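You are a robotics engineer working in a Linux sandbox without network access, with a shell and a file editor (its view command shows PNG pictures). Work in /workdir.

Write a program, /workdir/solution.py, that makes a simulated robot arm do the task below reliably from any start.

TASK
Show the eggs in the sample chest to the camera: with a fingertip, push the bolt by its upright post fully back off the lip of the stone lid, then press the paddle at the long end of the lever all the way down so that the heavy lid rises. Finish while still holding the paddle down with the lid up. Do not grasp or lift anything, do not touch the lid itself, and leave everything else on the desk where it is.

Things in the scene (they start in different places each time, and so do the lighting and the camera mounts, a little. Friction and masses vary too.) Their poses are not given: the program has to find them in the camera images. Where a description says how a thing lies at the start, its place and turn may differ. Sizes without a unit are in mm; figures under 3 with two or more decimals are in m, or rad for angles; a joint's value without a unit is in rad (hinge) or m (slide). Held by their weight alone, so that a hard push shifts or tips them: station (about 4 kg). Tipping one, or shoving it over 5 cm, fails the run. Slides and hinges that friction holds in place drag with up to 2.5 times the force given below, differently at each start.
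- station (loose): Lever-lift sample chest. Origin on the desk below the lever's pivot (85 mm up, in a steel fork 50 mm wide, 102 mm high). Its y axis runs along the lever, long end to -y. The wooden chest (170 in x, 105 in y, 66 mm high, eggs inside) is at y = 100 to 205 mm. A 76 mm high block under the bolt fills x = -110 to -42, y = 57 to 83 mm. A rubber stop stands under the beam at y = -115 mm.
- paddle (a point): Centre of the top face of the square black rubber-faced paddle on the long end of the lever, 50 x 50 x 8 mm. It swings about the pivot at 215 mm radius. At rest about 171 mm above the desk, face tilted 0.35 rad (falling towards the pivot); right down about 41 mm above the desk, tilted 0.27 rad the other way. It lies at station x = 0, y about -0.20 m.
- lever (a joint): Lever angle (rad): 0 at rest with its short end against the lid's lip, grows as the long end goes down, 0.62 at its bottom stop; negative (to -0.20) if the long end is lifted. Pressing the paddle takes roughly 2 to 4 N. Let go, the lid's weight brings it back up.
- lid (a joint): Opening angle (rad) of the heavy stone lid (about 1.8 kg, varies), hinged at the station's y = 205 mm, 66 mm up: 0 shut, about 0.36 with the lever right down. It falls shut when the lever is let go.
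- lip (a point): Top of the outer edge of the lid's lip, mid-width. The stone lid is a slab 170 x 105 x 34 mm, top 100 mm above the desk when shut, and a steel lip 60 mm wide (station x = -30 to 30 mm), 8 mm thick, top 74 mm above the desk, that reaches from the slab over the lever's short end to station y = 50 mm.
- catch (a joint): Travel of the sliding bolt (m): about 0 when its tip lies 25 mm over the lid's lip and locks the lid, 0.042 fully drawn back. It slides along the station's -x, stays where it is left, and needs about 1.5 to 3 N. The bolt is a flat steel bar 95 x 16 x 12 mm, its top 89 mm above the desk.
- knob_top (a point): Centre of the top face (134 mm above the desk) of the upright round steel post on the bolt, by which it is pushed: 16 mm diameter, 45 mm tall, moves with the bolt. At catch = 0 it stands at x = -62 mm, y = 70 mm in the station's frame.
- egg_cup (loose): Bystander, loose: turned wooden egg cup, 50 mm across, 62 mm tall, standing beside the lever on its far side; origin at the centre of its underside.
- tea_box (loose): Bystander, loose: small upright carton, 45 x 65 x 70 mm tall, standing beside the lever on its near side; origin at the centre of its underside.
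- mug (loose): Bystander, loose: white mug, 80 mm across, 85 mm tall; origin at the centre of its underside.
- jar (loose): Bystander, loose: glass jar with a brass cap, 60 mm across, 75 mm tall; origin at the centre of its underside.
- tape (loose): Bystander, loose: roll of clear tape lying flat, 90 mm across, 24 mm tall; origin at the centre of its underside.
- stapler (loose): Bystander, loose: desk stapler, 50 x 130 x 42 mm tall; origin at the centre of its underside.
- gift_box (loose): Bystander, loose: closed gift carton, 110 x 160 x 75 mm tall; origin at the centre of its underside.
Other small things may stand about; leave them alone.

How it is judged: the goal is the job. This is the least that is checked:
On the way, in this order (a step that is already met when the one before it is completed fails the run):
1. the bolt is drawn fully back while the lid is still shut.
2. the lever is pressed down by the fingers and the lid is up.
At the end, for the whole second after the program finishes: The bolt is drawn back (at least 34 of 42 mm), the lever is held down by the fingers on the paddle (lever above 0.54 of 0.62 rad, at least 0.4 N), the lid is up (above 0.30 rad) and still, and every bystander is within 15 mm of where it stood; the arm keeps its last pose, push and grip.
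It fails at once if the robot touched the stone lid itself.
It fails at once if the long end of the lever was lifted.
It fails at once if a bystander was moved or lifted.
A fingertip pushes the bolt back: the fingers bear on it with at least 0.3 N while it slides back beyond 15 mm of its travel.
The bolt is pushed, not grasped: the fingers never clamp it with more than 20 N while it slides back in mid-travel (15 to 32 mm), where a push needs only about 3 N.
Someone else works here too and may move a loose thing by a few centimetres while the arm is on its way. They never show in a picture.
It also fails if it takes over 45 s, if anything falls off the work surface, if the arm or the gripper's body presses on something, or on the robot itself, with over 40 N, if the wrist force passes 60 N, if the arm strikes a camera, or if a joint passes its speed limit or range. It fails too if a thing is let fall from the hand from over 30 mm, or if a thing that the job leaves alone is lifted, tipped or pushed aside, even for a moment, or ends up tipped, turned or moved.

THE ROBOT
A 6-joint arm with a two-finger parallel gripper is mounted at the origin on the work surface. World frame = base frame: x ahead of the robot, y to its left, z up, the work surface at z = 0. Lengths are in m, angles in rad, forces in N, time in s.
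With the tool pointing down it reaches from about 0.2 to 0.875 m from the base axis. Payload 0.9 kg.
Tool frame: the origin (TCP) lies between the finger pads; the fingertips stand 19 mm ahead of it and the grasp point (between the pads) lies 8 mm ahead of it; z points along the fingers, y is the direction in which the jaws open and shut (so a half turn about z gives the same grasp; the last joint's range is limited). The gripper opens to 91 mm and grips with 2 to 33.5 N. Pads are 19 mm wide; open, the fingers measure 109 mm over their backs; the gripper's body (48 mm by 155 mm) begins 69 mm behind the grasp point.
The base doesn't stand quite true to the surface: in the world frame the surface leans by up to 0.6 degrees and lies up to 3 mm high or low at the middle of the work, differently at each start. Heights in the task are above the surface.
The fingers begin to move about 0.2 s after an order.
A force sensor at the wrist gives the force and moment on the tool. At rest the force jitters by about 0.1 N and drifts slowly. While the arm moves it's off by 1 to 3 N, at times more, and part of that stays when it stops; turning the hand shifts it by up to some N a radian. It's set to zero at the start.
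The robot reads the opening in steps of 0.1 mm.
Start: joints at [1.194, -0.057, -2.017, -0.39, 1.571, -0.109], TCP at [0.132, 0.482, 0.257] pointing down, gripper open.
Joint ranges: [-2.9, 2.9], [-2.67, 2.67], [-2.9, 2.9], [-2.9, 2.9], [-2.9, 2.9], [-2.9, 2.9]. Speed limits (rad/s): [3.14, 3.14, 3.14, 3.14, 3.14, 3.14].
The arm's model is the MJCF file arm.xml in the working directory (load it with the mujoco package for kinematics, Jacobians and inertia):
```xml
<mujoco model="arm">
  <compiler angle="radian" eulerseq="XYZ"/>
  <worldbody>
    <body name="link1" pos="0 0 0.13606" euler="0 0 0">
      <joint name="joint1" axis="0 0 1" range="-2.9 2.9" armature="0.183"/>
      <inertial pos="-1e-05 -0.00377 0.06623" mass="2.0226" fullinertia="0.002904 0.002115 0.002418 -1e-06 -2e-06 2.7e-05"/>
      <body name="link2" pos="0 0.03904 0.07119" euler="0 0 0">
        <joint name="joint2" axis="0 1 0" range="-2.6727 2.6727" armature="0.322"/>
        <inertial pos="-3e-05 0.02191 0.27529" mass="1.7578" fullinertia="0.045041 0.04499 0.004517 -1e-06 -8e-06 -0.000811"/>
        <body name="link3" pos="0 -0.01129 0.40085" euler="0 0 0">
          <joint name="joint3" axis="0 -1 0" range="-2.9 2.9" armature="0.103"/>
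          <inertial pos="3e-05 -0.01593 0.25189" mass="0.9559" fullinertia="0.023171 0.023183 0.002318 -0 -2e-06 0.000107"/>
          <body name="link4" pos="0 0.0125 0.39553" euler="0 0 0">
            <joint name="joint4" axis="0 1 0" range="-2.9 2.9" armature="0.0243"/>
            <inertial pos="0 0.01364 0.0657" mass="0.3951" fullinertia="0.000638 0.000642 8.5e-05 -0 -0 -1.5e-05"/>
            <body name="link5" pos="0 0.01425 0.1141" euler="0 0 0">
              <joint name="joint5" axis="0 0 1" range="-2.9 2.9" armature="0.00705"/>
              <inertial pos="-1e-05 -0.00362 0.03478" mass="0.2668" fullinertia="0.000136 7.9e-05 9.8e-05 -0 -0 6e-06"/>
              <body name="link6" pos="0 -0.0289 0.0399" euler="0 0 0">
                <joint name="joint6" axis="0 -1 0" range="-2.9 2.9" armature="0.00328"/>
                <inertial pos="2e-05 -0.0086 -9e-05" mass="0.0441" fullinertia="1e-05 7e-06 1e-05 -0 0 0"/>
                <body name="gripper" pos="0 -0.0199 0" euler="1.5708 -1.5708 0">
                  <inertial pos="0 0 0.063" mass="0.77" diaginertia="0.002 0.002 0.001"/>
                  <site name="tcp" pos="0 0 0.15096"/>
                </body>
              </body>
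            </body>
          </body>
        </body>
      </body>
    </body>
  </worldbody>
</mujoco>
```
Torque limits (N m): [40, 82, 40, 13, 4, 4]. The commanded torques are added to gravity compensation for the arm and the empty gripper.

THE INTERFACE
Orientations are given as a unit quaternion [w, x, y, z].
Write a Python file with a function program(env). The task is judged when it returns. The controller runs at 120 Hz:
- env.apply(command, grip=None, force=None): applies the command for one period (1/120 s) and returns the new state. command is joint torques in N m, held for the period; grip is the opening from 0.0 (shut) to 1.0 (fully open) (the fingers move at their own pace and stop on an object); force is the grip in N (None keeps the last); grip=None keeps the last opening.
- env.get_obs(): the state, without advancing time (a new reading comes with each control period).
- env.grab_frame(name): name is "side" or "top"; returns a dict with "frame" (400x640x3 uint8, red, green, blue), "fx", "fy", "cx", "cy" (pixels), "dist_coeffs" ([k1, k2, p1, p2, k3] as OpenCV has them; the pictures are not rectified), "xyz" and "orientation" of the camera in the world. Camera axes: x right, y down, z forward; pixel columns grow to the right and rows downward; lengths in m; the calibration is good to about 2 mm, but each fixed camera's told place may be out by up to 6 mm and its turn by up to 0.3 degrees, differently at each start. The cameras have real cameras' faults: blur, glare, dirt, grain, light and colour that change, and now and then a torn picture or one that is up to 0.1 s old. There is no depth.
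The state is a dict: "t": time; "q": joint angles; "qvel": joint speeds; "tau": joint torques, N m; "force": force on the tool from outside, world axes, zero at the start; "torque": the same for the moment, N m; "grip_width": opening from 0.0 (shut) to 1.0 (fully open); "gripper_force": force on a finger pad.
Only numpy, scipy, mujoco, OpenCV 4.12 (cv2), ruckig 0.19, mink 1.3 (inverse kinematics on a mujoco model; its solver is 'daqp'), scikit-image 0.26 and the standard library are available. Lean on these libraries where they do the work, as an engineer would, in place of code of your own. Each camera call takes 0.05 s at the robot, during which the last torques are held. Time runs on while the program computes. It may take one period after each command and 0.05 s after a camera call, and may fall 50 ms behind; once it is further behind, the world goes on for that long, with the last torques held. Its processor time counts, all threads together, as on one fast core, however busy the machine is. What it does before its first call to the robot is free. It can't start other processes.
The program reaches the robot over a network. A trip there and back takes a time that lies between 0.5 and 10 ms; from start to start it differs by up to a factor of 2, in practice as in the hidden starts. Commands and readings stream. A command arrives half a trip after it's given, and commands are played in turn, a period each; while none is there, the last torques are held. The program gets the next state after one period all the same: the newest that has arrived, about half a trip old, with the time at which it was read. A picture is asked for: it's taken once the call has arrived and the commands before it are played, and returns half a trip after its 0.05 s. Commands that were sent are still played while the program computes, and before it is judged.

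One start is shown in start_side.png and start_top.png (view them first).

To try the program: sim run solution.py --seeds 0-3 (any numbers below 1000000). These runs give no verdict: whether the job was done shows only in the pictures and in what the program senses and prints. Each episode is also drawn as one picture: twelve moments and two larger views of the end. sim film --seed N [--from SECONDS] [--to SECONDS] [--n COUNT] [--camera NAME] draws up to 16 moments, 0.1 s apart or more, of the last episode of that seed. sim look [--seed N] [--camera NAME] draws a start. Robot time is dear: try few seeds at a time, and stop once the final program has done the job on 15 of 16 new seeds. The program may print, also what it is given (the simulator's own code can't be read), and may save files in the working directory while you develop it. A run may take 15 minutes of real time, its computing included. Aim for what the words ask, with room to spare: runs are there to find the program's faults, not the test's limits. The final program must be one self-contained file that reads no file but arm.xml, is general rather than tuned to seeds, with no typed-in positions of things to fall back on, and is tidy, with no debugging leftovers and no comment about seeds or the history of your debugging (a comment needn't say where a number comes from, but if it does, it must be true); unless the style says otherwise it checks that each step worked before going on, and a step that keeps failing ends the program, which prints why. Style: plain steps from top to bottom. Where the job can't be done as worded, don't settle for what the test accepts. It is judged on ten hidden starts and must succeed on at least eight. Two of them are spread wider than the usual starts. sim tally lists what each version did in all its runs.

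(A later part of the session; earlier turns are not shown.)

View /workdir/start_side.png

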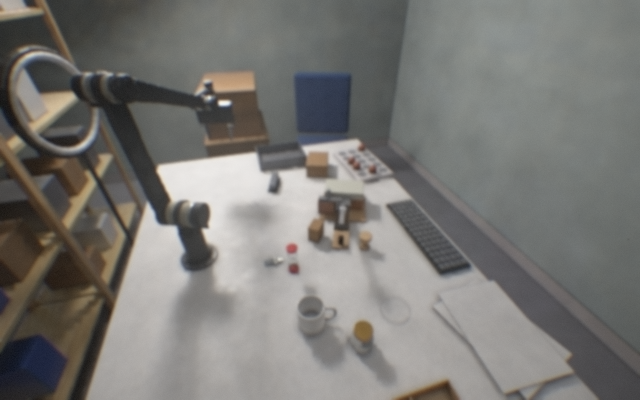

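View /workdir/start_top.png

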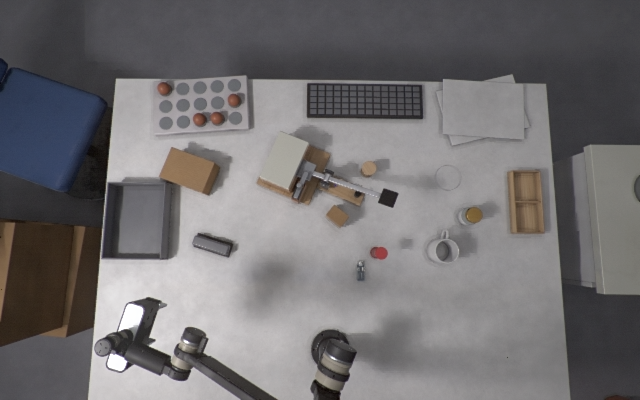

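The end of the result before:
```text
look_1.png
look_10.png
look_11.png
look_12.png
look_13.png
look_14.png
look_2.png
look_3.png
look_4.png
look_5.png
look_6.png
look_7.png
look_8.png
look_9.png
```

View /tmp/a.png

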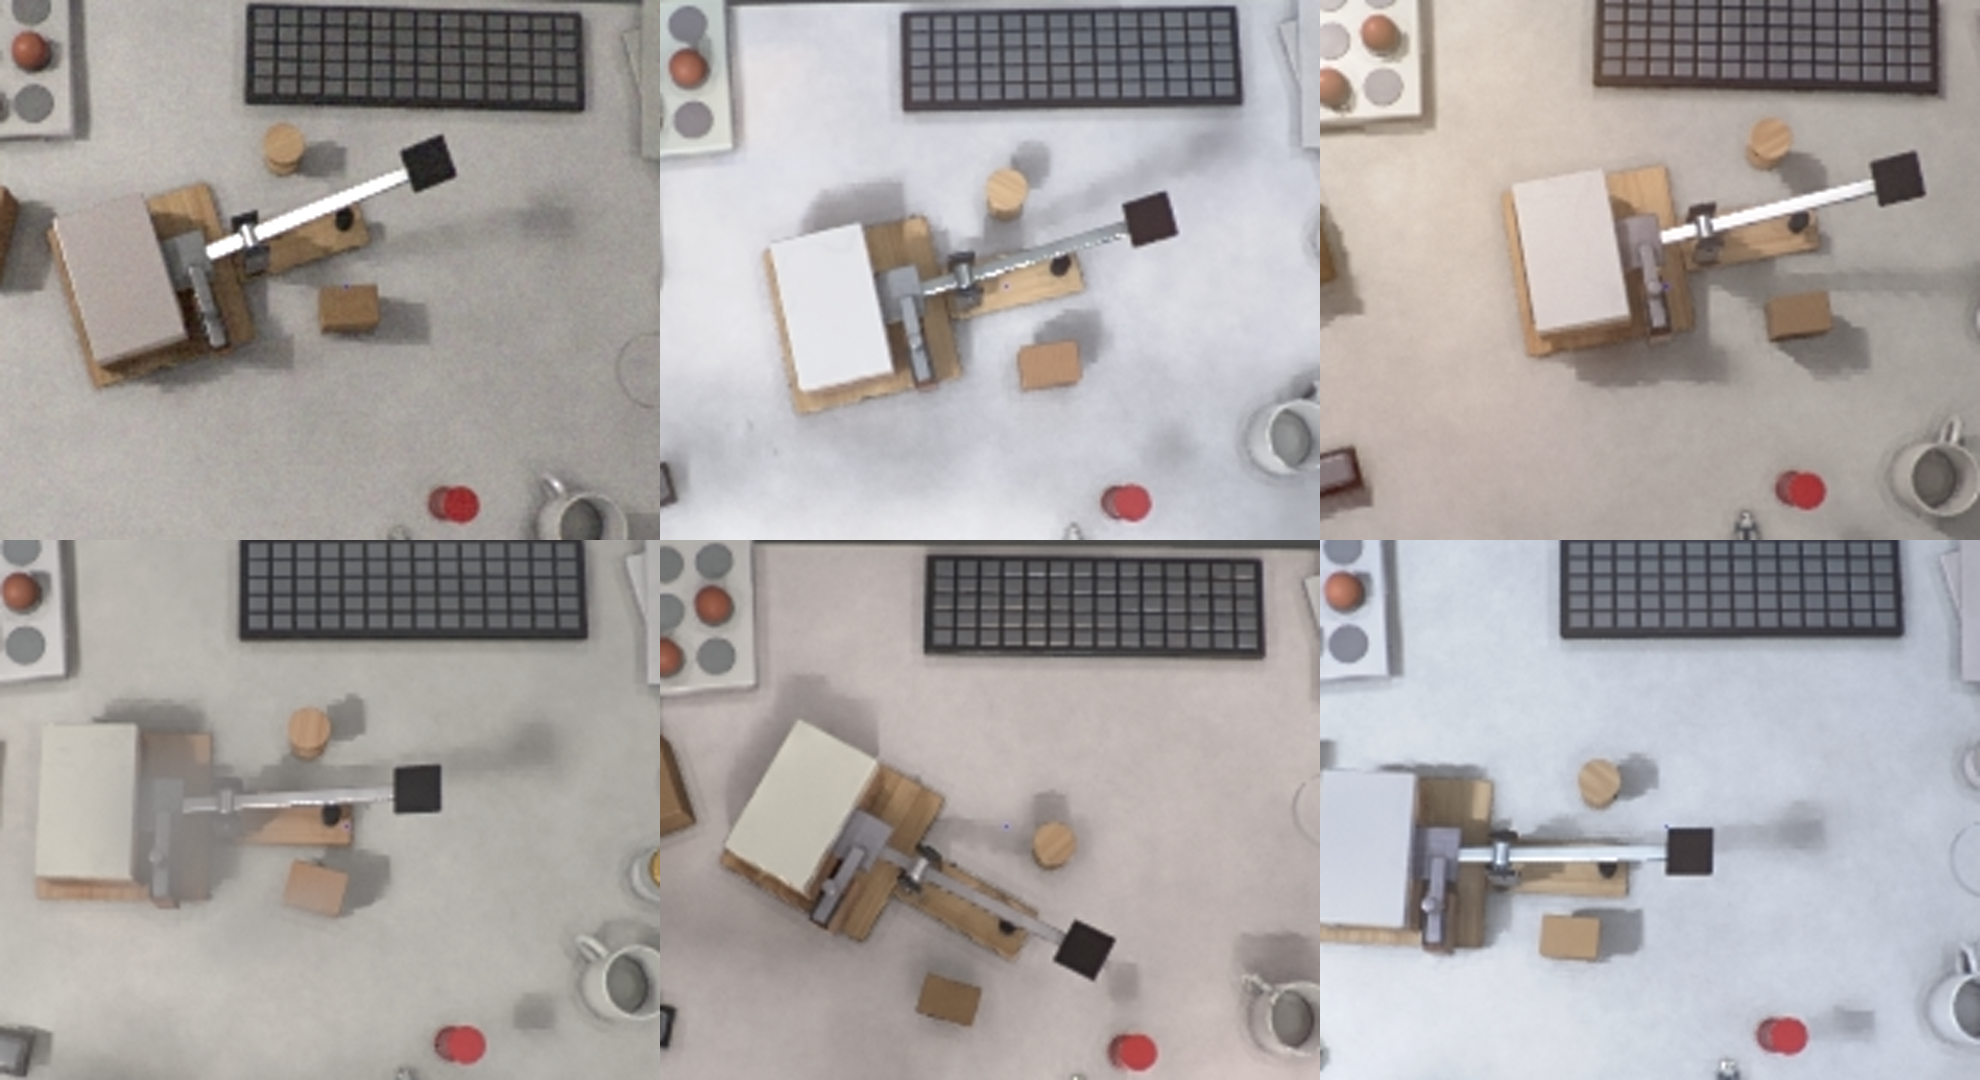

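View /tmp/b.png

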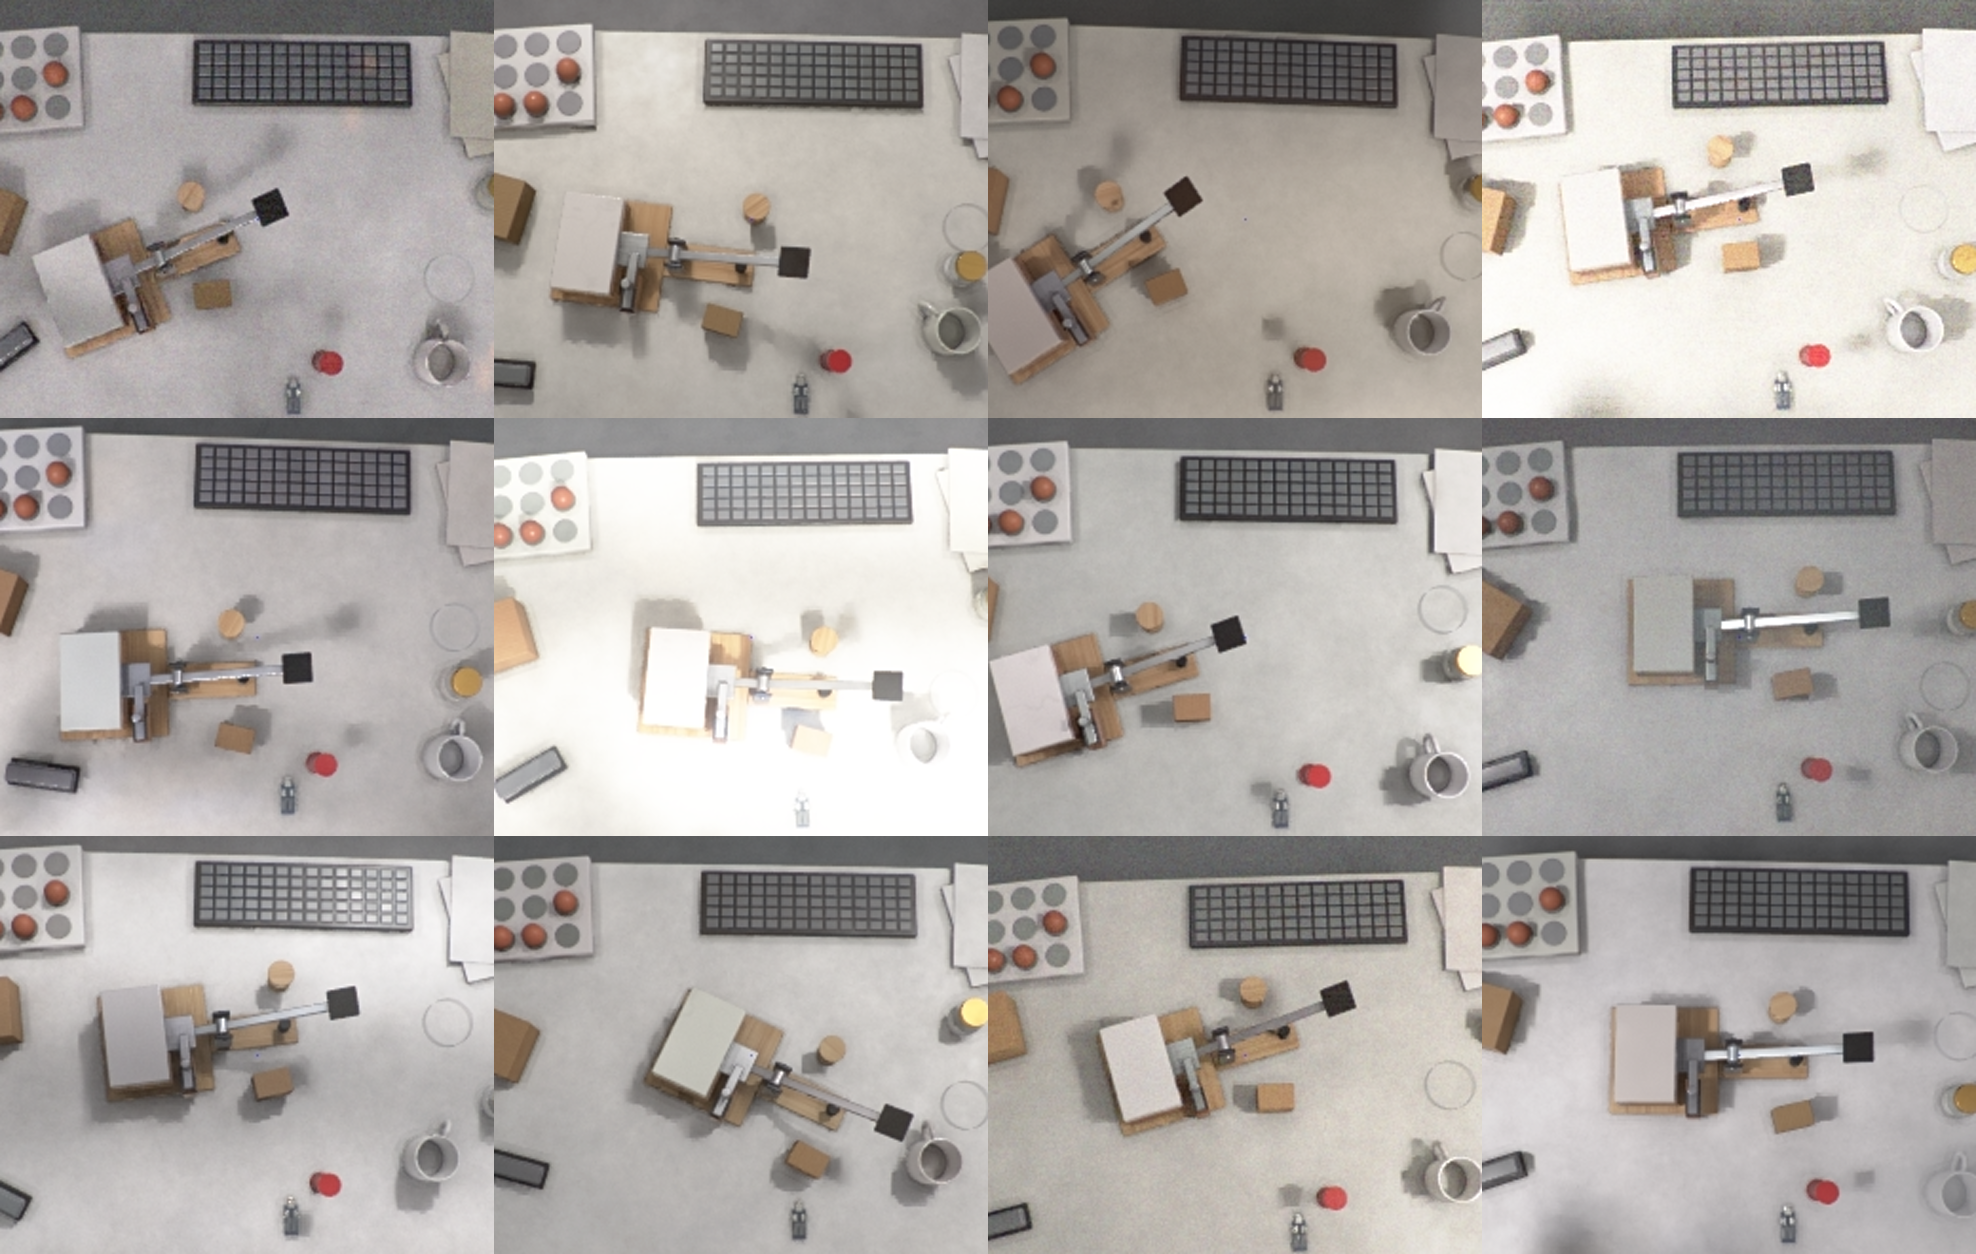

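```bash
cd /workdir; cat > dev/v0.py <<'E'
import cv2,glob,pickle,numpy as np
from scipy.spatial.transform import Rotation as Ro
from scipy.optimize import minimize
from scipy.ndimage import map_coordinates
def proj(c,P):
    R=Ro.from_quat(c['orientation'],scalar_first=True).as_matrix()
    K=np.array([[c['fx'],0,c['cx']],[0,c['fy'],c['cy']],[0,0,1]])
    return cv2.projectPoints(((P-c['xyz'])@R).reshape(-1,3),np.zeros(3),np.zeros(3),K,np.array(c['dist_coeffs'],float))[0].reshape(P.shape[:-1]+(2,))
def W(p,P): return P@Ro.from_euler('z',p[2]).as_matrix().T+[p[0],p[1],0]
def rect(x0,x1,y0,y1,z0,z1): 
    c=np.array([[x0,y0,z0],[x1,y0,z0],[x1,y1,z1],[x0,y1,z1]]);return [(c[i],c[(i+1)%4]) for i in range(4)]
E=rect(-.085,.085,.1,.205,.1,.1)+rect(-.025,.025,-.197-.0235,-.197+.0235,.171+.0086,.171-.0086)
P=np.vstack([a+np.linspace(.1,.9,12)[:,None]*(b-a) for a,b in E]);T=np.vstack([np.tile((b-a)/np.linalg.norm(b-a),(12,1)) for a,b in E])
pad=[(428,163),(490,217),(578,178),(417,248),(424,410),(370,311)];lid=[(120,280),(172,305),(250,250),(87,260),(142,265),(40,308)]
out=[];O={0.012:[],0.075:[]};S=[]
for k,f in enumerate(sorted(glob.glob('dev/data/c_*'))):
    o,fr=pickle.load(open(f,'rb'));c=fr['top'][0];im=np.mean([x['frame'] for x in fr['top']],0).astype('f4')
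    def back(uv,z):
        uv=np.array(uv)/3+[220,90];return minimize(lambda p:np.sum((proj(c,np.array([[p[0],p[1],z]]))[0]-uv)**2),[.5,0],method='Nelder-Mead').x
    a,b=back(pad[k],.171),back(lid[k],.1);d=(b-a)/np.linalg.norm(b-a);p=np.r_[a+.197*d,np.arctan2(-d[0],d[1])]
    for s in (2,.8):
        g=cv2.GaussianBlur(im,(0,0),s)
        def sc(p):
            u=proj(c,W(p,P));t=proj(c,W(p,P+T*.001))-u;n=t[:,::-1]*[1,-1];n/=np.linalg.norm(n,axis=1)[:,None]
            v=lambda u:np.array([map_coordinates(g[...,i],u.T[::-1],order=1) for i in range(3)])
            return -np.sqrt(np.linalg.norm(v(u+n*.7)-v(u-n*.7),axis=0)).mean()
        p=minimize(sc,p,method='Nelder-Mead',options=dict(initial_simplex=p+np.vstack([np.zeros(3),np.diag([.004,.004,.02])]),xatol=1e-5)).x
    print(p);out.append(p)
    X,Y=np.meshgrid(np.arange(.15,-.15,-.0005),np.arange(.25,-.26,-.0005),indexing='ij')
    for z in O:
        u=proj(c,W(p,np.dstack([X,Y,X*0+z]))).astype('f4');O[z].append(cv2.remap(im,u[...,0],u[...,1],cv2.INTER_CUBIC))
def grid(im):
    im=np.clip(im,0,255).astype('u1')[...,::-1].copy()
    for x in range(-140,150,20): cv2.line(im,(0,300-2*x),(12,300-2*x),(0,0,255));cv2.putText(im,str(x),(14,304-2*x),0,.4,(0,0,255))
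    for y in range(-240,250,20): cv2.line(im,(500-2*y,0),(500-2*y,12),(0,0,255));cv2.putText(im,str(y),(488-2*y,24),0,.35,(0,0,255))
    return im
cv2.imwrite('/tmp/a.png',np.vstack([np.hstack([grid(np.mean(O[z],0)) for z in O]),np.hstack([grid(O[.012][i]) for i in (1,2)])]))
E
python dev/v0.py
```

View /tmp/a.png

```text
[0.59324047 0.17889739 0.41767917]
[0.5367852  0.16943496 0.32438288]
[ 0.60890529 -0.04883077  0.19612302]
[ 0.58813056  0.09593267 -0.01728505]
[ 0.51429303  0.08312697 -0.49124991]
[ 0.52136782  0.14855746 -0.06113403]
```

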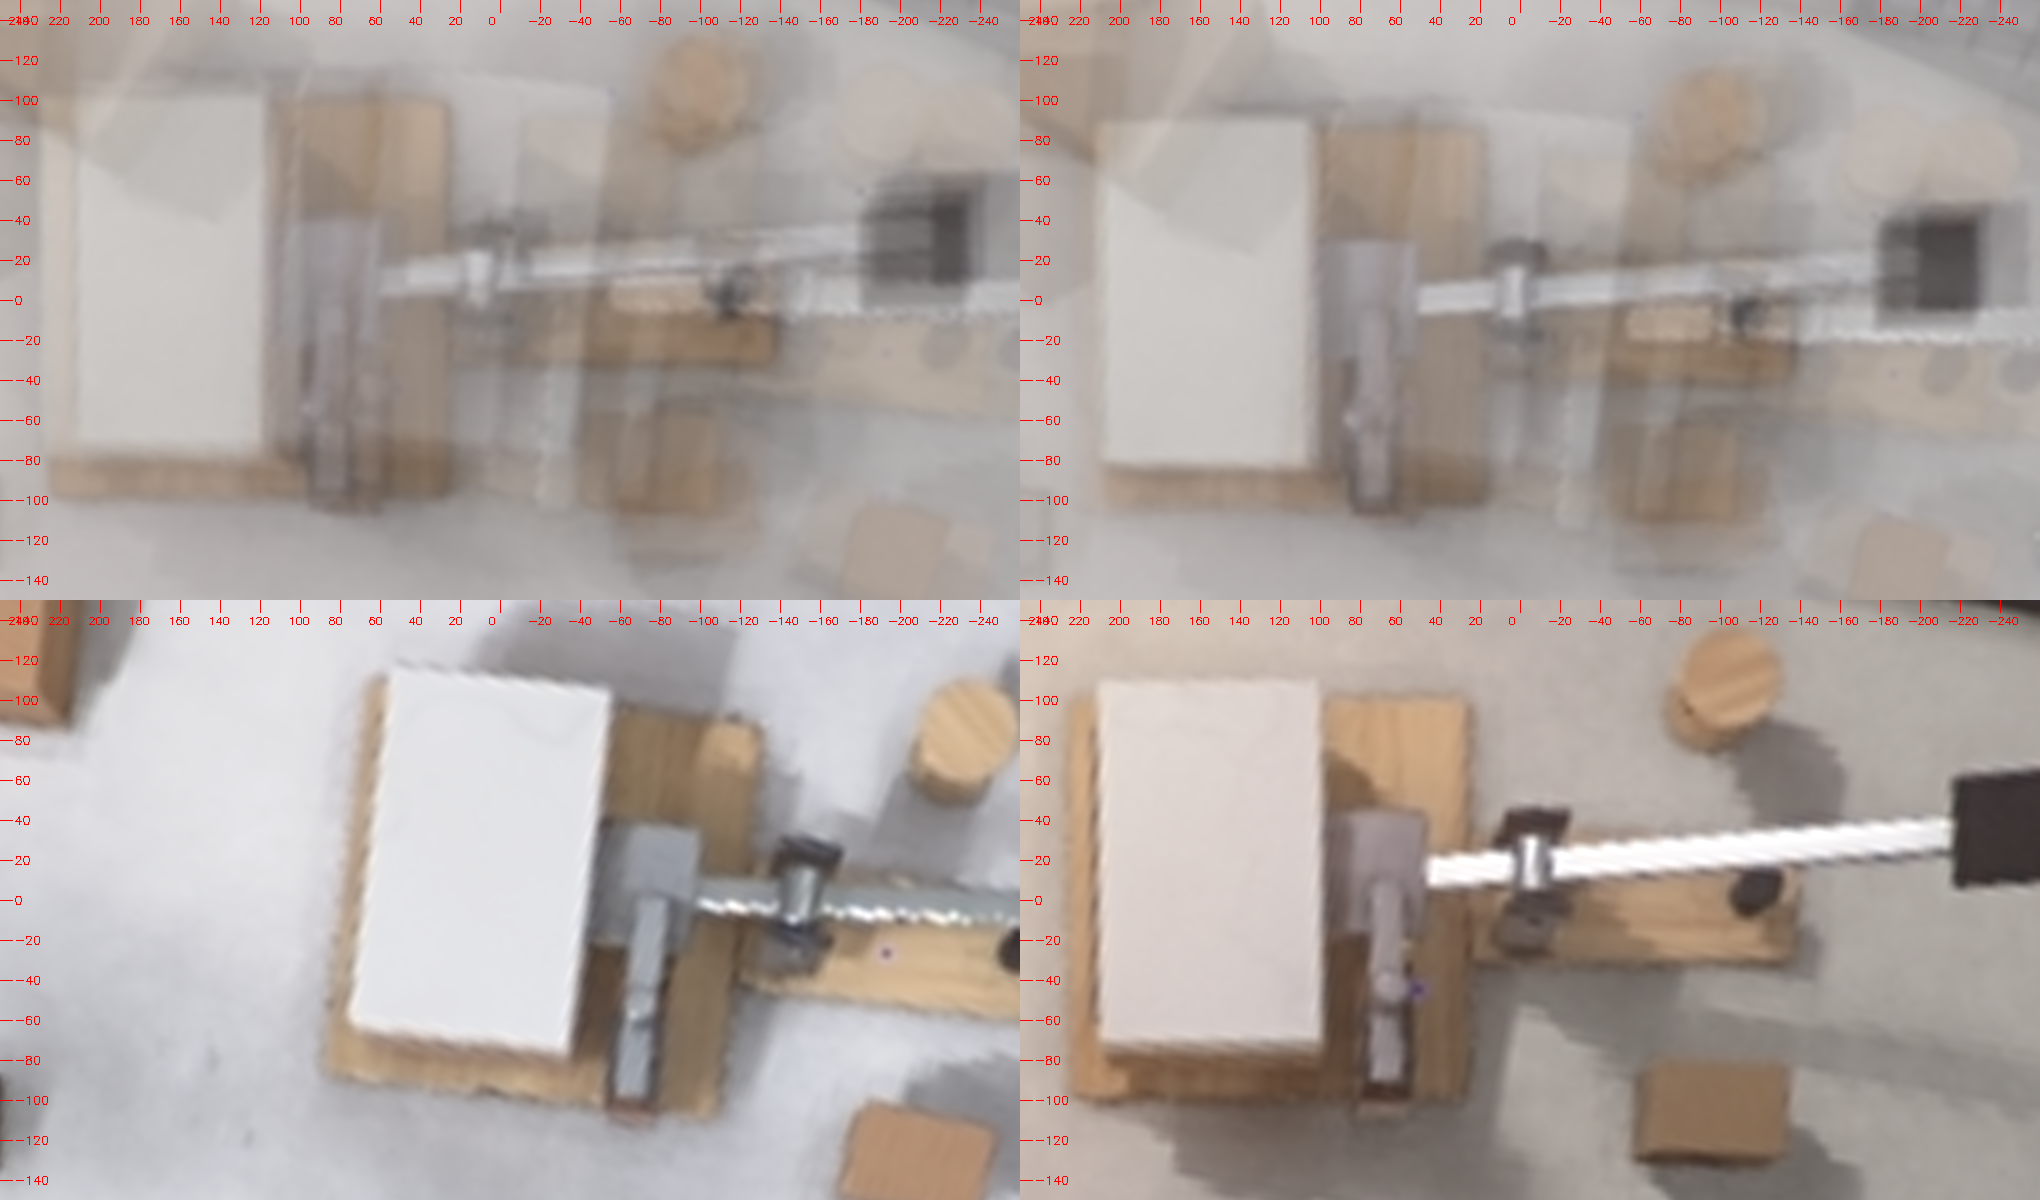

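```bash
cd /workdir; cat > solution.py <<'E'
"""Draw back the bolt of the sample chest, then hold the lever's paddle down so that the lid stays up.

The station is found in the top camera. The shut fingers, pointing down, do the rest by touch.
Lengths are in m, angles in rad, forces in N.
"""
from collections import deque

import cv2
import mink
import mujoco
import numpy as np
import ruckig
from scipy.optimize import minimize
from scipy.spatial.transform import Rotation

DT = 1 / 120

# The station, in its own frame.
POST = np.array([-0.062, 0.070, 0.134])     # centre of the post's top, bolt shut
POST_RADIUS = 0.008
BOLT_TRAVEL = 0.042
PIVOT_HEIGHT = 0.085
PADDLE_RADIUS = 0.215
PADDLE_REST_HEIGHT = 0.171
PADDLE_REST_TILT = 0.35
LEVER_TRAVEL = 0.62
BOARD_TOP = 0.012                           # the wooden base, estimated from the pictures


class StepFailed(Exception):
    """A step did not have the effect it should have."""


# ---------------------------------------------------------------- geometry

def turn(yaw):
    c, s = np.cos(yaw), np.sin(yaw)
    return np.array([[c, -s, 0], [s, c, 0], [0, 0, 1]])


def to_world(pose, points):
    """Station points in the world. A pose is (x, y, yaw)."""
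    return np.asarray(points) @ turn(pose[2]).T + [pose[0], pose[1], 0]


def to_station(pose, points):
    return (np.asarray(points) - [pose[0], pose[1], 0]) @ turn(pose[2])


def paddle_centre(lever):
    rise = np.arcsin((PADDLE_REST_HEIGHT - PIVOT_HEIGHT) / PADDLE_RADIUS) - lever
    return np.array([0, -PADDLE_RADIUS * np.cos(rise), PIVOT_HEIGHT + PADDLE_RADIUS * np.sin(rise)])


# ---------------------------------------------------------------- vision

def patch(x0, x1, y0, y1, z, step=0.014):
    """Points that cover a level rectangle."""
    xs = np.linspace(x0, x1, 1 + round((x1 - x0) / step))
    ys = np.linspace(y0, y1, 1 + round((y1 - y0) / step))
    return [(x, y, z) for x in xs for y in ys]


def station_patches():
    """What the station shows from above, as (cue, weight, points)."""
    _, py, pz = paddle_centre(0)
    z = BOARD_TOP
    wood = (patch(-0.09, -0.04, 0.033, 0.045, z) + patch(0.055, 0.09, 0.033, 0.09, z)
            + patch(-0.024, -0.012, -0.13, -0.03, z) + patch(-0.094, -0.094, 0.11, 0.215, z))
    desk = (patch(-0.09, -0.045, 0.014, 0.014, z) + patch(0.055, 0.09, 0.014, 0.014, z)
            + patch(-0.043, -0.043, -0.13, 0.0, z) + patch(-0.112, -0.112, 0.11, 0.215, z)
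            + patch(0.112, 0.112, 0.033, 0.09, z) + patch(-0.024, -0.012, -0.148, -0.148, z))
    lid = patch(-0.075, 0.075, 0.11, 0.195, 0.1, step=0.04)
    paddle = patch(-0.016, 0.016, py - 0.015, py + 0.015, pz)
    around = [(x, py + y, pz) for x, y in 0.035 * np.array(
        [(1, 1), (1, 0), (1, -1), (0, -1), (-1, -1), (-1, 0), (-1, 1)])]
    return [("wood", 1.0, wood), ("wood", -0.6, desk), ("wood", -0.4, lid),
            ("dark", 0.6, paddle), ("dark", -0.6, around)]


def station_edges():
    """Points along the station's outlines, with the direction of the outline at each."""
    z = BOARD_TOP
    along = 0.025 * np.array([0, np.cos(PADDLE_REST_TILT), -np.sin(PADDLE_REST_TILT)])
    across = np.array([0.025, 0, 0])
    outlines = [
        [(-0.085, 0.1, 0.1), (0.085, 0.1, 0.1), (0.085, 0.205, 0.1), (-0.085, 0.205, 0.1), (-0.085, 0.1, 0.1)],
        [(-0.03, 0.06, 0.074), (-0.03, 0.05, 0.074), (0.03, 0.05, 0.074), (0.03, 0.095, 0.074)],
        [(-0.1, 0.225, z), (-0.1, 0.025, z), (-0.032, 0.025, z), (-0.032, -0.137, z), (0.01, -0.137, z)],
        [(0.045, 0.025, z), (0.1, 0.025, z), (0.1, 0.095, z)],
        [paddle_centre(0) + a * across + b * along for a, b in [(1, 1), (1, -1), (-1, -1), (-1, 1), (1, 1)]],
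    ]
    spacings = [0.008, 0.008, 0.008, 0.008, 0.003]
    points, directions = [], []
    for outline, spacing in zip(outlines, spacings):
        for a, b in zip(np.array(outline[:-1]), np.array(outline[1:])):
            length = np.linalg.norm(b - a)
            for s in np.arange(0.004, length - 0.003, spacing):
                points.append(a + (b - a) * s / length)
                directions.append((b - a) / length)
    return np.array(points), np.array(directions)


class View:
    """The median of a few frames from one camera, and the part of it that the arm hides."""

    def __init__(self, frames, arm_capsules):
        self.camera = frames[0]
        self.axes = Rotation.from_quat(self.camera["orientation"], scalar_first=True).as_matrix()
        self.image = np.median([f["frame"] for f in frames], axis=0).astype(np.float32)
        self.clear = np.ones(self.image.shape[:2], np.float32)
        for a, b, radius in arm_capsules:
            ends = np.array([a, b])
            depth = ((ends - self.camera["xyz"]) @ self.axes[:, 2]).min()
            u, v = self.project(ends).round().astype(int).tolist()
            cv2.line(self.clear, u, v, 0, round(2 * radius * self.camera["fx"] / depth))

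    def project(self, points):
        c = self.camera
        k1, k2, p1, p2, k3 = c["dist_coeffs"]
        rays = (points - c["xyz"]) @ self.axes
        x, y = rays[..., 0] / rays[..., 2], rays[..., 1] / rays[..., 2]
        r2 = x * x + y * y
        radial = 1 + r2 * (k1 + r2 * (k2 + r2 * k3))
        u = x * radial + 2 * p1 * x * y + p2 * (r2 + 2 * x * x)
        v = y * radial + 2 * p2 * x * y + p1 * (r2 + 2 * y * y)
        return np.stack([c["fx"] * u + c["cx"], c["fy"] * v + c["cy"]], -1).astype(np.float32)

    def sample(self, image, points):
        """The image's values at a 2-D array of world points."""
        return cv2.remap(image, self.project(points), None, cv2.INTER_LINEAR)

    def cues(self):
        """How wood-coloured and how dark each pixel is, from 0 to 1, compared with the desk."""
        desk_points = np.array([patch(0.2, 0.7, -0.4, 0.4, 0, step=0.03)])
        desk = np.median(self.sample(self.image, desk_points)[0], axis=0)
        red, green, blue = cv2.split(cv2.GaussianBlur(self.image, (0, 0), 1.0) / desk)
        light = (red + green + blue) / 3
        return {"wood": np.clip((red - blue) / (light + 0.1) / 0.25, 0, 1) * self.clear,
                "dark": np.clip((1 - light) / 0.7, 0, 1) * self.clear}


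def search_station(view, centre, reach, yaws):
    """The pose, on a grid of places within reach of centre and of yaws, that best explains the colours."""
    cell, margin = 0.005, 54
    n = round(reach / cell)
    offsets = cell * np.arange(-n - margin, n + margin + 1)
    gx, gy = np.meshgrid(centre[0] + offsets, centre[1] + offsets, indexing="ij")
    cues = view.cues()
    layers = []
    for cue, weight, points in station_patches():
        plan = view.sample(cues[cue], np.dstack([gx, gy, np.full_like(gx, points[0][2])]))
        layers.append((plan * np.float32(weight / len(points)), np.array(points)))
    size = 2 * n + 1
    best_score, best_pose = -np.inf, None
    for yaw in yaws:
        score = np.zeros((size, size), np.float32)
        for plan, points in layers:
            for i, j in (margin + np.round(points @ turn(yaw).T / cell)[:, :2]).astype(int).tolist():
                score += plan[i:i + size, j:j + size]
        i, j = np.unravel_index(score.argmax(), score.shape)
        if score[i, j] > best_score:
            best_score = score[i, j]
            best_pose = np.array([gx[margin + i, 0], gy[0, margin + j], yaw])
    return best_pose


def fit_station(view, pose):
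    """Refine a pose on the outlines. Also returns their contrast, over that of their surroundings."""
    points, directions = station_edges()
    seen = view.sample(view.clear, to_world(pose, points)[None])[0] > 0.99
    if seen.sum() < 30:
        return pose, 0.0
    points, normals = points[seen], np.cross(directions[seen], [0, 0, 1])

    def contrast(pose, image, half_width):
        sides = np.array([points + half_width * normals, points - half_width * normals])
        left, right = view.sample(image, to_world(pose, sides))
        return np.sqrt(np.linalg.norm(left - right, axis=1)).mean()

    for blur, half_width in [(1.8, 0.005), (0.7, 0.0025)]:
        image = cv2.GaussianBlur(view.image, (0, 0), blur)
        simplex = pose + half_width * np.vstack([np.zeros(3), np.diag([1, 1, 5])])
        pose = minimize(lambda p: -contrast(p, image, half_width), pose, method="Nelder-Mead",
                        options={"initial_simplex": simplex, "xatol": 2e-4, "fatol": 0.01}).x
    beside = [pose + [*(turn(pose[2])[:2, :2] @ [dx, dy]), 0] for dx in (-0.01, 0.01) for dy in (-0.01, 0.01)]
    return pose, contrast(pose, image, half_width) / np.mean([contrast(p, image, half_width) for p in beside])
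E
cat > dev/v1.py <<'E'
import sys,glob,pickle,time,numpy as np,cv2
sys.path.insert(0,'.');import solution as S
items=[pickle.load(open(f,'rb'))[1]['top'] for f in sorted(glob.glob('dev/data/c_*'))]
for f in sorted(glob.glob('pics/look_*'))+['start_top.png']:
    if f[-6:] in('_1.png','_2.png'):continue
    items.append([dict(items[3][0],frame=cv2.imread(f)[...,::-1])])
T=[];O=[]
for k,fr in enumerate(items):
    t=time.process_time();v=S.View(fr,[]);p0=S.search_station(v,(.52,0),.35,np.arange(-np.pi,np.pi,.05));t1=time.process_time();p,c=S.fit_station(v,p0)
    print(k,p0.round(3),p.round(4),round(c,2),round(t1-t,2),round(time.process_time()-t1,2))
    im=cv2.resize(v.image.astype('u1')[...,::-1],None,fx=3,fy=3,interpolation=cv2.INTER_CUBIC)
    for u in v.project(S.to_world(p,S.station_edges()[0])): cv2.circle(im,(int(u[0]*3+1.5),int(u[1]*3+1.5)),1,(0,0,255),-1)
    u=(v.project(S.to_world(p,[[0,0,.05]]))[0]*3).astype(int);T.append(im[u[1]-150:u[1]+150,u[0]-240:u[0]+240])
    if k<6:
        X,Y=np.meshgrid(np.arange(.15,-.15,-.0005),np.arange(.25,-.26,-.0005),indexing='ij');O.append(v.sample(v.image,S.to_world(p,np.dstack([X,Y,X*0+.012]))))
T+=[T[0]*0]*(-len(T)%4)
cv2.imwrite('/tmp/a.png',np.vstack([np.hstack(T[i:i+4]) for i in range(0,len(T),4)]))
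m=np.mean(O,0);w=m[...,0]-m[...,2]
def ed(pr,ax):
    g=np.gradient(pr);return ax[np.argmax(g)].round(4),ax[np.argmin(g)].round(4)
print(ed(w[:,400:440].mean(1),X[:,0]),ed(w[:,620:690].mean(1),X[:,0]),ed(w[330:355].mean(0)[600:],Y[0][600:]),ed(w[120:180].mean(0)[350:560],Y[0][350:560]),ed(w[475:495].mean(0)[:520],Y[0][:520]))
E
python dev/v1.py
```

View /tmp/a.png

```text
0 [0.62  0.075 0.308] [0.6191 0.0749 0.3376] 2.58 0.41 0.06
1 [0.57  0.025 0.208] [0.5697 0.0261 0.2142] 3.05 0.36 0.05
2 [ 0.61  -0.05   0.208] [ 0.6082 -0.049   0.1996] 3.15 0.35 0.05
3 [ 0.59   0.095 -0.042] [ 0.5882  0.0964 -0.0175] 3.24 0.33 0.04
4 [ 0.515  0.085 -0.492] [ 0.514   0.083  -0.4908] 3.48 0.35 0.05
5 [ 0.525  0.15  -0.092] [ 0.5207  0.1483 -0.0582] 3.07 0.31 0.04
6 [ 0.59  -0.05  -0.042] [ 0.5864 -0.0526 -0.004 ] 2.52 0.22 0.04
7 [0.615 0.03  0.108] [0.613  0.0266 0.1012] 3.16 0.33 0.05
8 [ 0.525 -0.075 -0.442] [ 0.5214 -0.0754 -0.4457] 2.53 0.32 0.06
9 [0.585 0.005 0.258] [0.5838 0.0037 0.2912] 2.31 0.3 0.05
10 [ 0.565 -0.025 -0.042] [ 0.563  -0.0237 -0.0217] 3.25 0.29 0.05
11 [0.495 0.135 0.358] [0.4952 0.1329 0.3703] 2.97 0.27 0.05
12 [ 0.505  0.095 -0.142] [ 0.5031  0.0992 -0.1319] 2.98 0.29 0.05
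13 [0.48  0.24  0.558] [0.4799 0.2377 0.5627] 3.32 0.32 0.06
14 [0.585 0.065 0.158] [0.5837 0.0691 0.1431] 2.51 0.29 0.03
15 [0.495 0.105 0.008] [0.492  0.1033 0.0249] 2.86 0.21 0.03
16 [ 0.485 -0.05  -0.092] [ 0.4823 -0.0491 -0.0768] 2.32 0.26 0.06
17 [0.5   0.19  0.258] [0.4978 0.1868 0.2808] 3.68 0.29 0.06
18 [ 0.585 -0.005 -0.392] [ 0.5851 -0.0063 -0.4045] 3.05 0.24 0.03
(np.float64(0.1005), np.float64(-0.099)) (np.float64(0.012), np.float64(-0.0315)) (np.float64(-0.065), np.float64(-0.1365)) (np.float64(0.048), np.float64(0.0265)) (np.float64(0.2255), np.float64(0.027))
```

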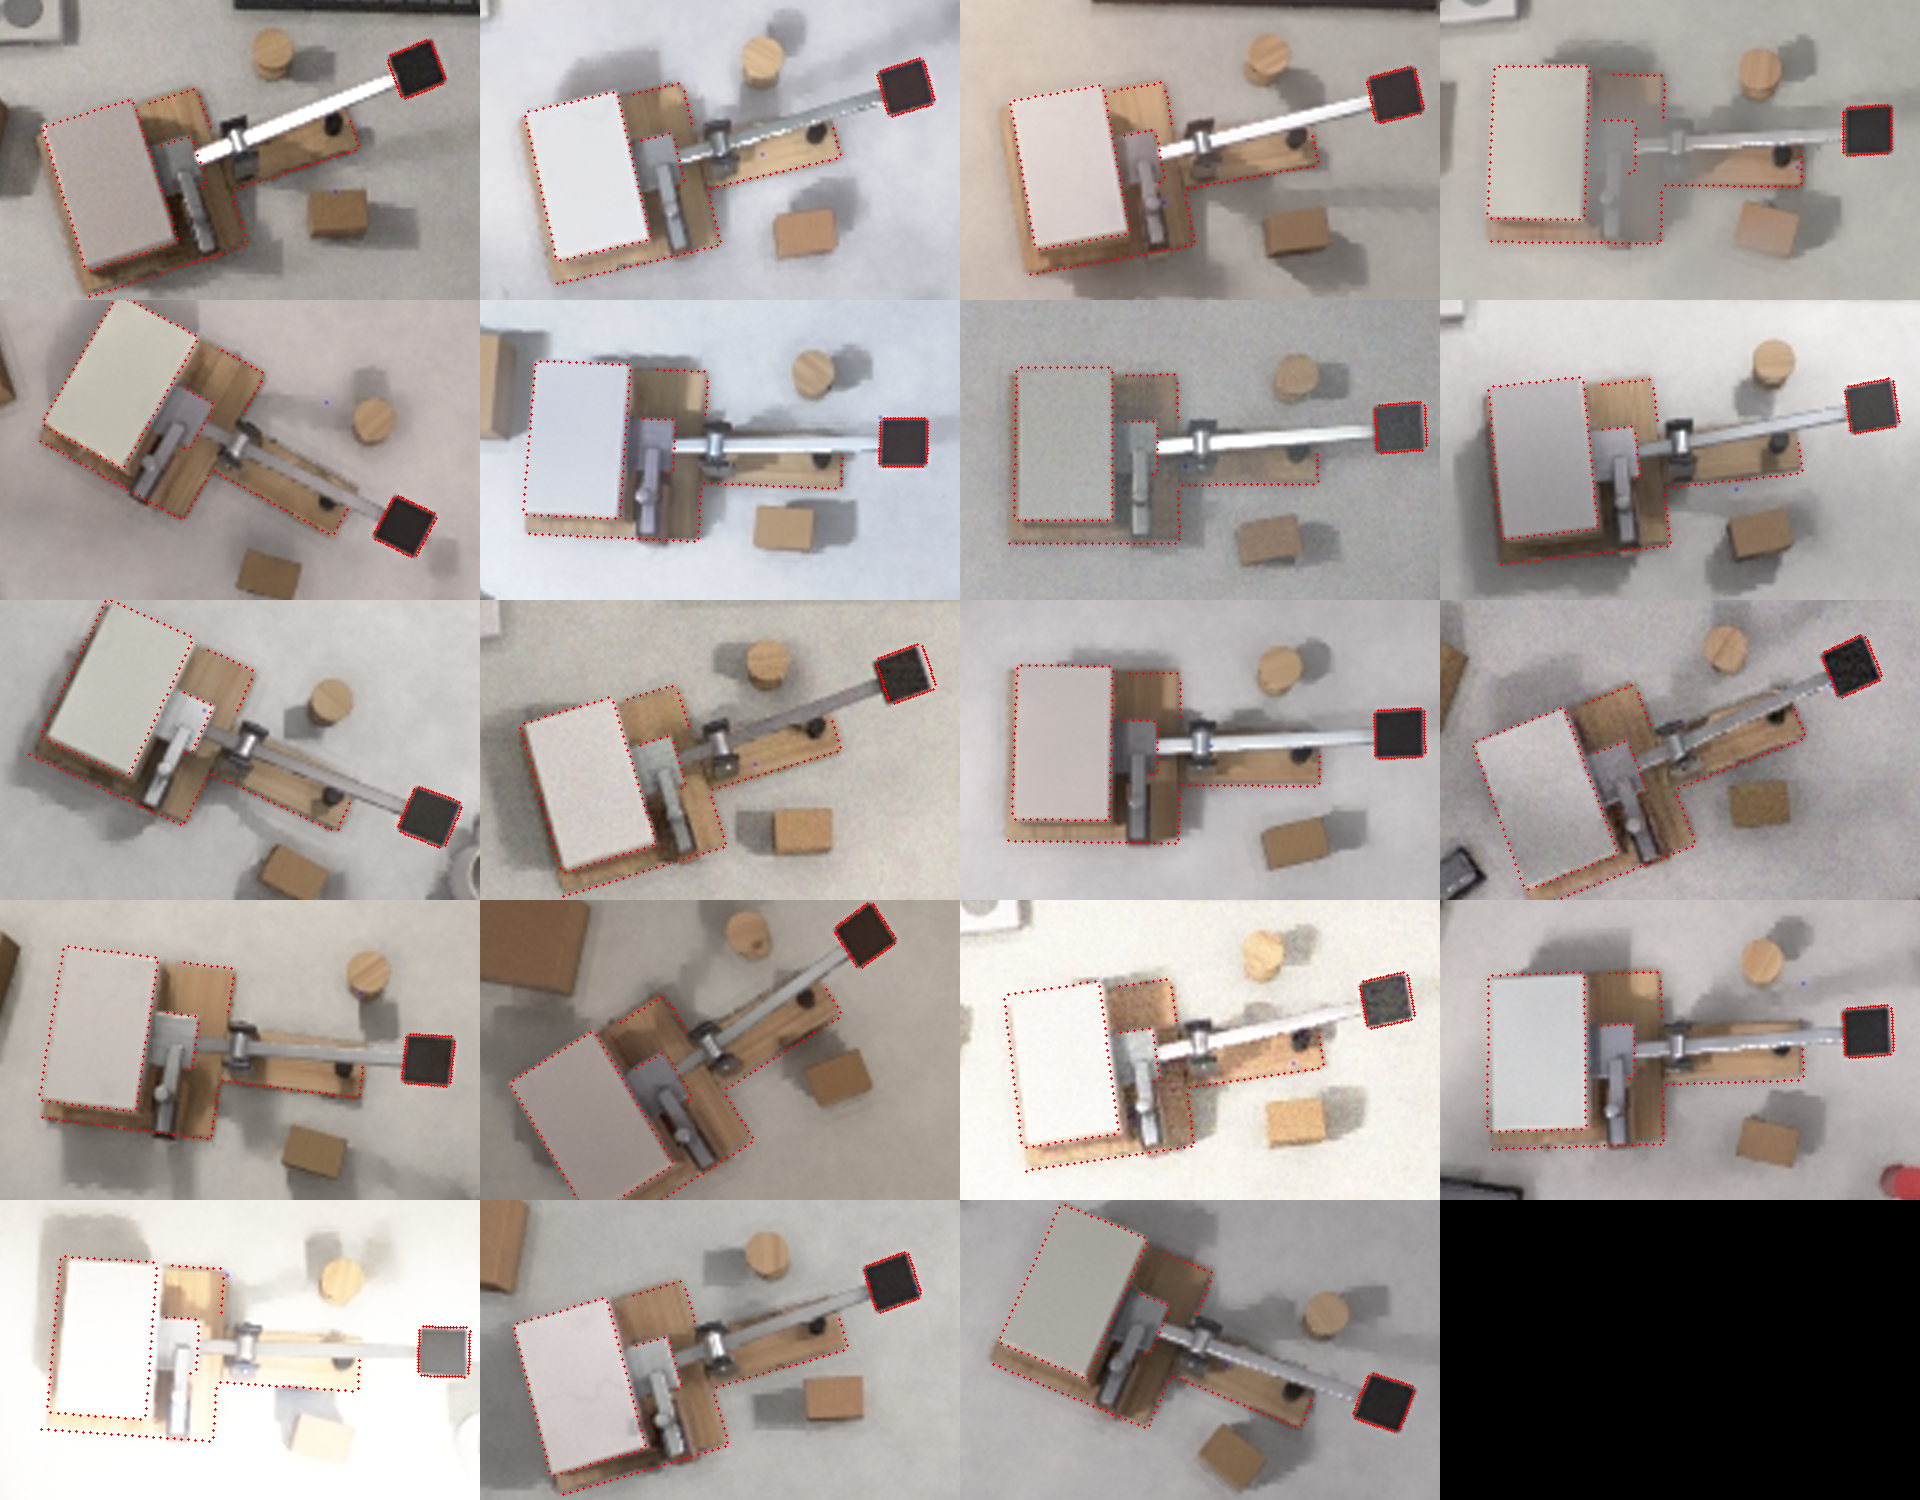

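```bash
cd /workdir; cp solution.py dev/part_vision.py; cat > dev/part_arm.py <<'E'


# ---------------------------------------------------------------- the arm

class Arm:
    """Moves the fingertip, pointing down, along smooth paths. At yaw 0 the jaws open along world y."""

    TIP = 0.019                                             # ahead of the TCP
    BANDWIDTH, DAMPING, INTEGRAL = 24.0, 0.8, 5.0
    TORQUE_LIMIT = np.array([40, 82, 40, 13, 4, 4]) * 0.7
    INTEGRAL_LIMIT = np.array([14, 16, 14, 5, 3, 0.5])
    FORCE_LIMIT = 30.0

    def __init__(self, env):
        self.env = env
        self.model = mujoco.MjModel.from_xml_path("arm.xml")
        self.data = mujoco.MjData(self.model)
        self.ik = mink.Configuration(self.model)
        self.task = mink.FrameTask("tcp", "site", position_cost=1.0, orientation_cost=0.3)
        self.inertia = np.zeros((6, 6))
        self.integral = np.zeros(6)
        self.speed_ref = np.zeros(6)
        self.forces = deque(maxlen=6)
        self.read(env.get_obs())
        hand = self.data.site("tcp").xmat.reshape(3, 3)
        self.target, self.yaw = self.tip, np.arctan2(hand[1, 0], hand[0, 0])
        self.ik.update(self.state["q"])
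        self.solve()

    def read(self, state):
        self.state = state
        self.data.qpos[:] = state["q"]
        mujoco.mj_forward(self.model, self.data)
        tcp = self.data.site("tcp")
        self.tip = tcp.xpos + self.TIP * tcp.xmat.reshape(3, 3)[:, 2]
        self.forces.append(np.array(state["force"]))
        self.force = np.mean(self.forces, axis=0)

    def solve(self):
        """The joint angles for the present target."""
        down = mink.SO3.from_matrix(turn(self.yaw) @ np.diag([1.0, -1, -1]))
        self.task.set_target(mink.SE3.from_rotation_and_translation(down, self.target + [0, 0, self.TIP]))
        for _ in range(2):
            self.ik.integrate_inplace(mink.solve_ik(self.ik, [self.task], DT, "daqp", damping=1e-6), DT)
        return self.ik.q

    def step(self):
        """One period of computed-torque control, with an integral term for friction and load."""
        before = self.ik.q
        q_ref = self.solve()
        speed_ref = (q_ref - before) / DT
        accel_ref = (speed_ref - self.speed_ref) / DT
        self.speed_ref = speed_ref
        mujoco.mj_fullM(self.model, self.inertia, self.data.qM)
        w = self.BANDWIDTH
        spring = self.inertia @ (w * w * (before - self.state["q"]))
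        damper = self.inertia @ (2 * self.DAMPING * w * (speed_ref - self.state["qvel"]))
        self.integral = np.clip(self.integral + self.INTEGRAL * DT * spring,
                                -self.INTEGRAL_LIMIT, self.INTEGRAL_LIMIT)
        torque = self.inertia @ accel_ref + spring + damper + self.integral
        self.read(self.env.apply(np.clip(torque, -self.TORQUE_LIMIT, self.TORQUE_LIMIT), grip=0.0, force=10.0))

    def wait(self, seconds):
        for _ in range(round(seconds / DT)):
            self.step()

    def follow(self, path, length, speed, until=None):
        """Follow path(0..1) -> (tip, yaw). Returns True if until() ended the move early."""
        planner, plan, out = ruckig.Ruckig(1, DT), ruckig.InputParameter(1), ruckig.OutputParameter(1)
        plan.current_position, plan.target_position = [0.0], [length]
        plan.max_velocity, plan.max_acceleration, plan.max_jerk = [speed], [0.8], [5.0]
        result = ruckig.Result.Working
        while result == ruckig.Result.Working:
            result = planner.update(plan, out)
            out.pass_to_input(plan)
            self.target, self.yaw = path(out.new_position[0] / length)
            self.step()
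            if until is not None and until():
                return True
        return False

    def move(self, goal, speed, yaw=None, until=None):
        """Straight line to goal."""
        start, start_yaw = self.target, self.yaw
        swing = 0.0 if yaw is None else yaw - start_yaw
        length = max(np.linalg.norm(goal - start), 0.25 * abs(swing), 1e-4)
        return self.follow(lambda s: (start + s * (goal - start), start_yaw + s * swing), length, speed, until)

    def look(self):
        """Rest on gravity compensation alone and take pictures."""
        self.integral[:] = 0
        self.read(self.env.apply(np.zeros(6)))
        joints = [self.data.body(f"link{i}").xpos for i in range(2, 7)]
        hand = self.data.site("tcp").xmat.reshape(3, 3)
        capsules = [(a, b, 0.045) for a, b in zip(joints, joints[1:])] + [(joints[-1], self.tip - 0.1 * hand[:, 2], 0.04), (joints[-1], self.tip, 0.02)]
        for back in (0.09, 0.14):
            middle = self.tip - back * hand[:, 2]
            capsules.append((middle - 0.06 * hand[:, 1], middle + 0.06 * hand[:, 1], 0.035))
        return View([self.env.grab_frame("top") for _ in range(3)], capsules)
E
cat > dev/part_task.py <<'E'


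def program(env):
    arm = Arm(env)
    view = arm.look()
    pose, q = fit_station(view, search_station(view, (0.52, 0), 0.35, np.arange(-np.pi, np.pi, 0.05)))
    print('pose', pose, q, arm.yaw, env.get_obs()['t'])
    yaw = pose[2] + np.pi * round((arm.yaw - np.arctan2(arm.tip[1], arm.tip[0]) - pose[2]) / np.pi)
    def mark(s): print(s, round(arm.state['t'],2), (to_station(pose, arm.tip)*1000).round(1), (arm.force@turn(pose[2])).round(1))
    def relook():
        nonlocal pose
        arm.wait(.3); view = arm.look()
        p, q = fit_station(view, search_station(view, pose[:2], 0.08, pose[2] + np.arange(-.4, .41, 0.04)))
        print('relook', p, (p-pose).round(4), q); pose = p
    go = lambda p, v, **k: arm.move(to_world(pose, p), v, **k)
    def pushing(d, f):
        f0 = arm.force; d = turn(pose[2]) @ d
        return lambda: (f0 - arm.force) @ d > f
    go([-.062, .03, .23], .35, yaw=yaw); go([-.062, .03, .165], .2); relook(); go([-.062, .03, .165], .2)
    go([-.062, .03, .117], .06); arm.wait(.3); mark('down')
    print(go([-.062, .075, .117], .02, until=pushing([0, 1, 0], 4))); mark('probe')
    y = to_station(pose, arm.tip)[1] + .017
    go([-.062, y-.03, .117], .06); go([-.022, y-.03, .117], .06); go([-.022, y, .117], .06); arm.wait(.3); mark('behind')
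    print(go([-.125, y, .117], .025, until=pushing([-1, 0, 0], 11))); mark('stop')
    x = to_station(pose, arm.tip)[0]
    go([x+.015, y, .117], .06); go([x+.015, y, .22], .2); 
    go([0, -.197, .22], .3); relook(); go([0, -.197, .22], .3); arm.wait(.2); mark('over')
    print(go([0, -.197, .165], .03, until=pushing([0, 0, -1], 2))); mark('touch')
    off = to_station(pose, arm.target) - paddle_centre(0)
    print(arm.follow(lambda s: (to_world(pose, paddle_centre(.72 * s) + off), arm.yaw), .155, .04, until=pushing([0,0,-1], 9))); mark('bottom')
    arm.wait(1); mark('end')
E
cat > dev/mk.sh <<'E'
cd /workdir
cat > dev/logged.py <<'X'
X
cat $1 >> dev/logged.py
cat >> dev/logged.py <<'X'

_program, _step, _look = program, Arm.step, Arm.look
LOG, VIEWS = [], []
def _s(self):
    _step(self); s = self.state
    LOG.append(np.r_[s['t'], self.tip, self.target, s['force'], s['q'], self.ik.q, self.integral, s['qvel'], s['torque'], s['gripper_force'], s['grip_width']])
def _l(self):
    v = _look(self); VIEWS.append((self.state['t'], v.camera, v.image.astype('u1'), v.clear.astype('u1'))); return v
Arm.step, Arm.look = _s, _l
def program(env):
    import pickle, time
    try: _program(env)
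    finally:
        n = f'dev/data/r_{time.time():.2f}.pkl'; print(n)
        pickle.dump((np.array(LOG), VIEWS), open(n, 'wb'))
X
E
cat dev/part_vision.py dev/part_arm.py dev/part_task.py > dev/exp.py; sh dev/mk.sh dev/exp.py
python - <<'E'
import sys;sys.path.insert(0,'dev')
import exp,numpy as np,time
class E:
    def get_obs(s): return dict(t=0,q=np.array([1.194,-0.057,-2.017,-0.39,1.571,-0.109]),qvel=np.zeros(6),force=np.zeros(3))
    def apply(s,*a,**k): return s.get_obs()
a=exp.Arm(E());print(a.tip,a.yaw,a.ik.q);t=time.time();a.wait(1);print(time.time()-t)
import mujoco;print(mujoco.__version__,a.inertia.round(3))
try: import matplotlib;print('mpl')
except Exception as e: print(e)
E
```

```text
[0.13225472 0.48247088 0.23872715] 1.3029963607574728 [ 1.1940912  -0.05667057 -2.01635594 -0.38888944  1.57079268 -0.10890883]
Traceback (most recent call last):
  File "<stdin>", line 6, in <module>
  File "/workdir/dev/exp.py", line 252, in wait
    self.step()
    ~~~~~~~~~^^
  File "/workdir/dev/exp.py", line 241, in step
    mujoco.mj_fullM(self.model, self.inertia, self.data.qM)
    ~~~~~~~~~~~~~~~^^^^^^^^^^^^^^^^^^^^^^^^^^^^^^^^^^^^^^^^
TypeError: mj_fullM(): incompatible function arguments. The following argument types are supported:
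    1. (m: mujoco._structs.MjModel, d: mujoco._structs.MjData, dst: typing.Annotated[numpy.typing.NDArray[numpy.float64], "[m, n]", "flags.writeable", "flags.c_contiguous"]) -> None

Invoked with: <mujoco._structs.MjModel object at 0x7f2eb0b17f30>, array([[0., 0., 0., 0., 0., 0.],
       [0., 0., 0., 0., 0., 0.],
       [0., 0., 0., 0., 0., 0.],
       [0., 0., 0., 0., 0., 0.],
       [0., 0., 0., 0., 0., 0.],
       [0., 0., 0., 0., 0., 0.]]), array([ 5.97540463e-01,  1.04666286e+00, -4.89728020e-02,  6.23607051e-01,
       -3.38153160e-01, -1.79073602e-02,  6.37030065e-02, -1.22632625e-01,
        8.28292765e-02,  4.82837900e-03,  1.88479267e-02, -2.48104879e-06,
        8.34202803e-06, -7.98127529e-06,  4.41069668e-02,  4.28700037e-03,
        1.54118875e-07,  1.64829577e-07, -7.09735472e-08,  3.19979444e-07,
       -1.00501516e-03])
```

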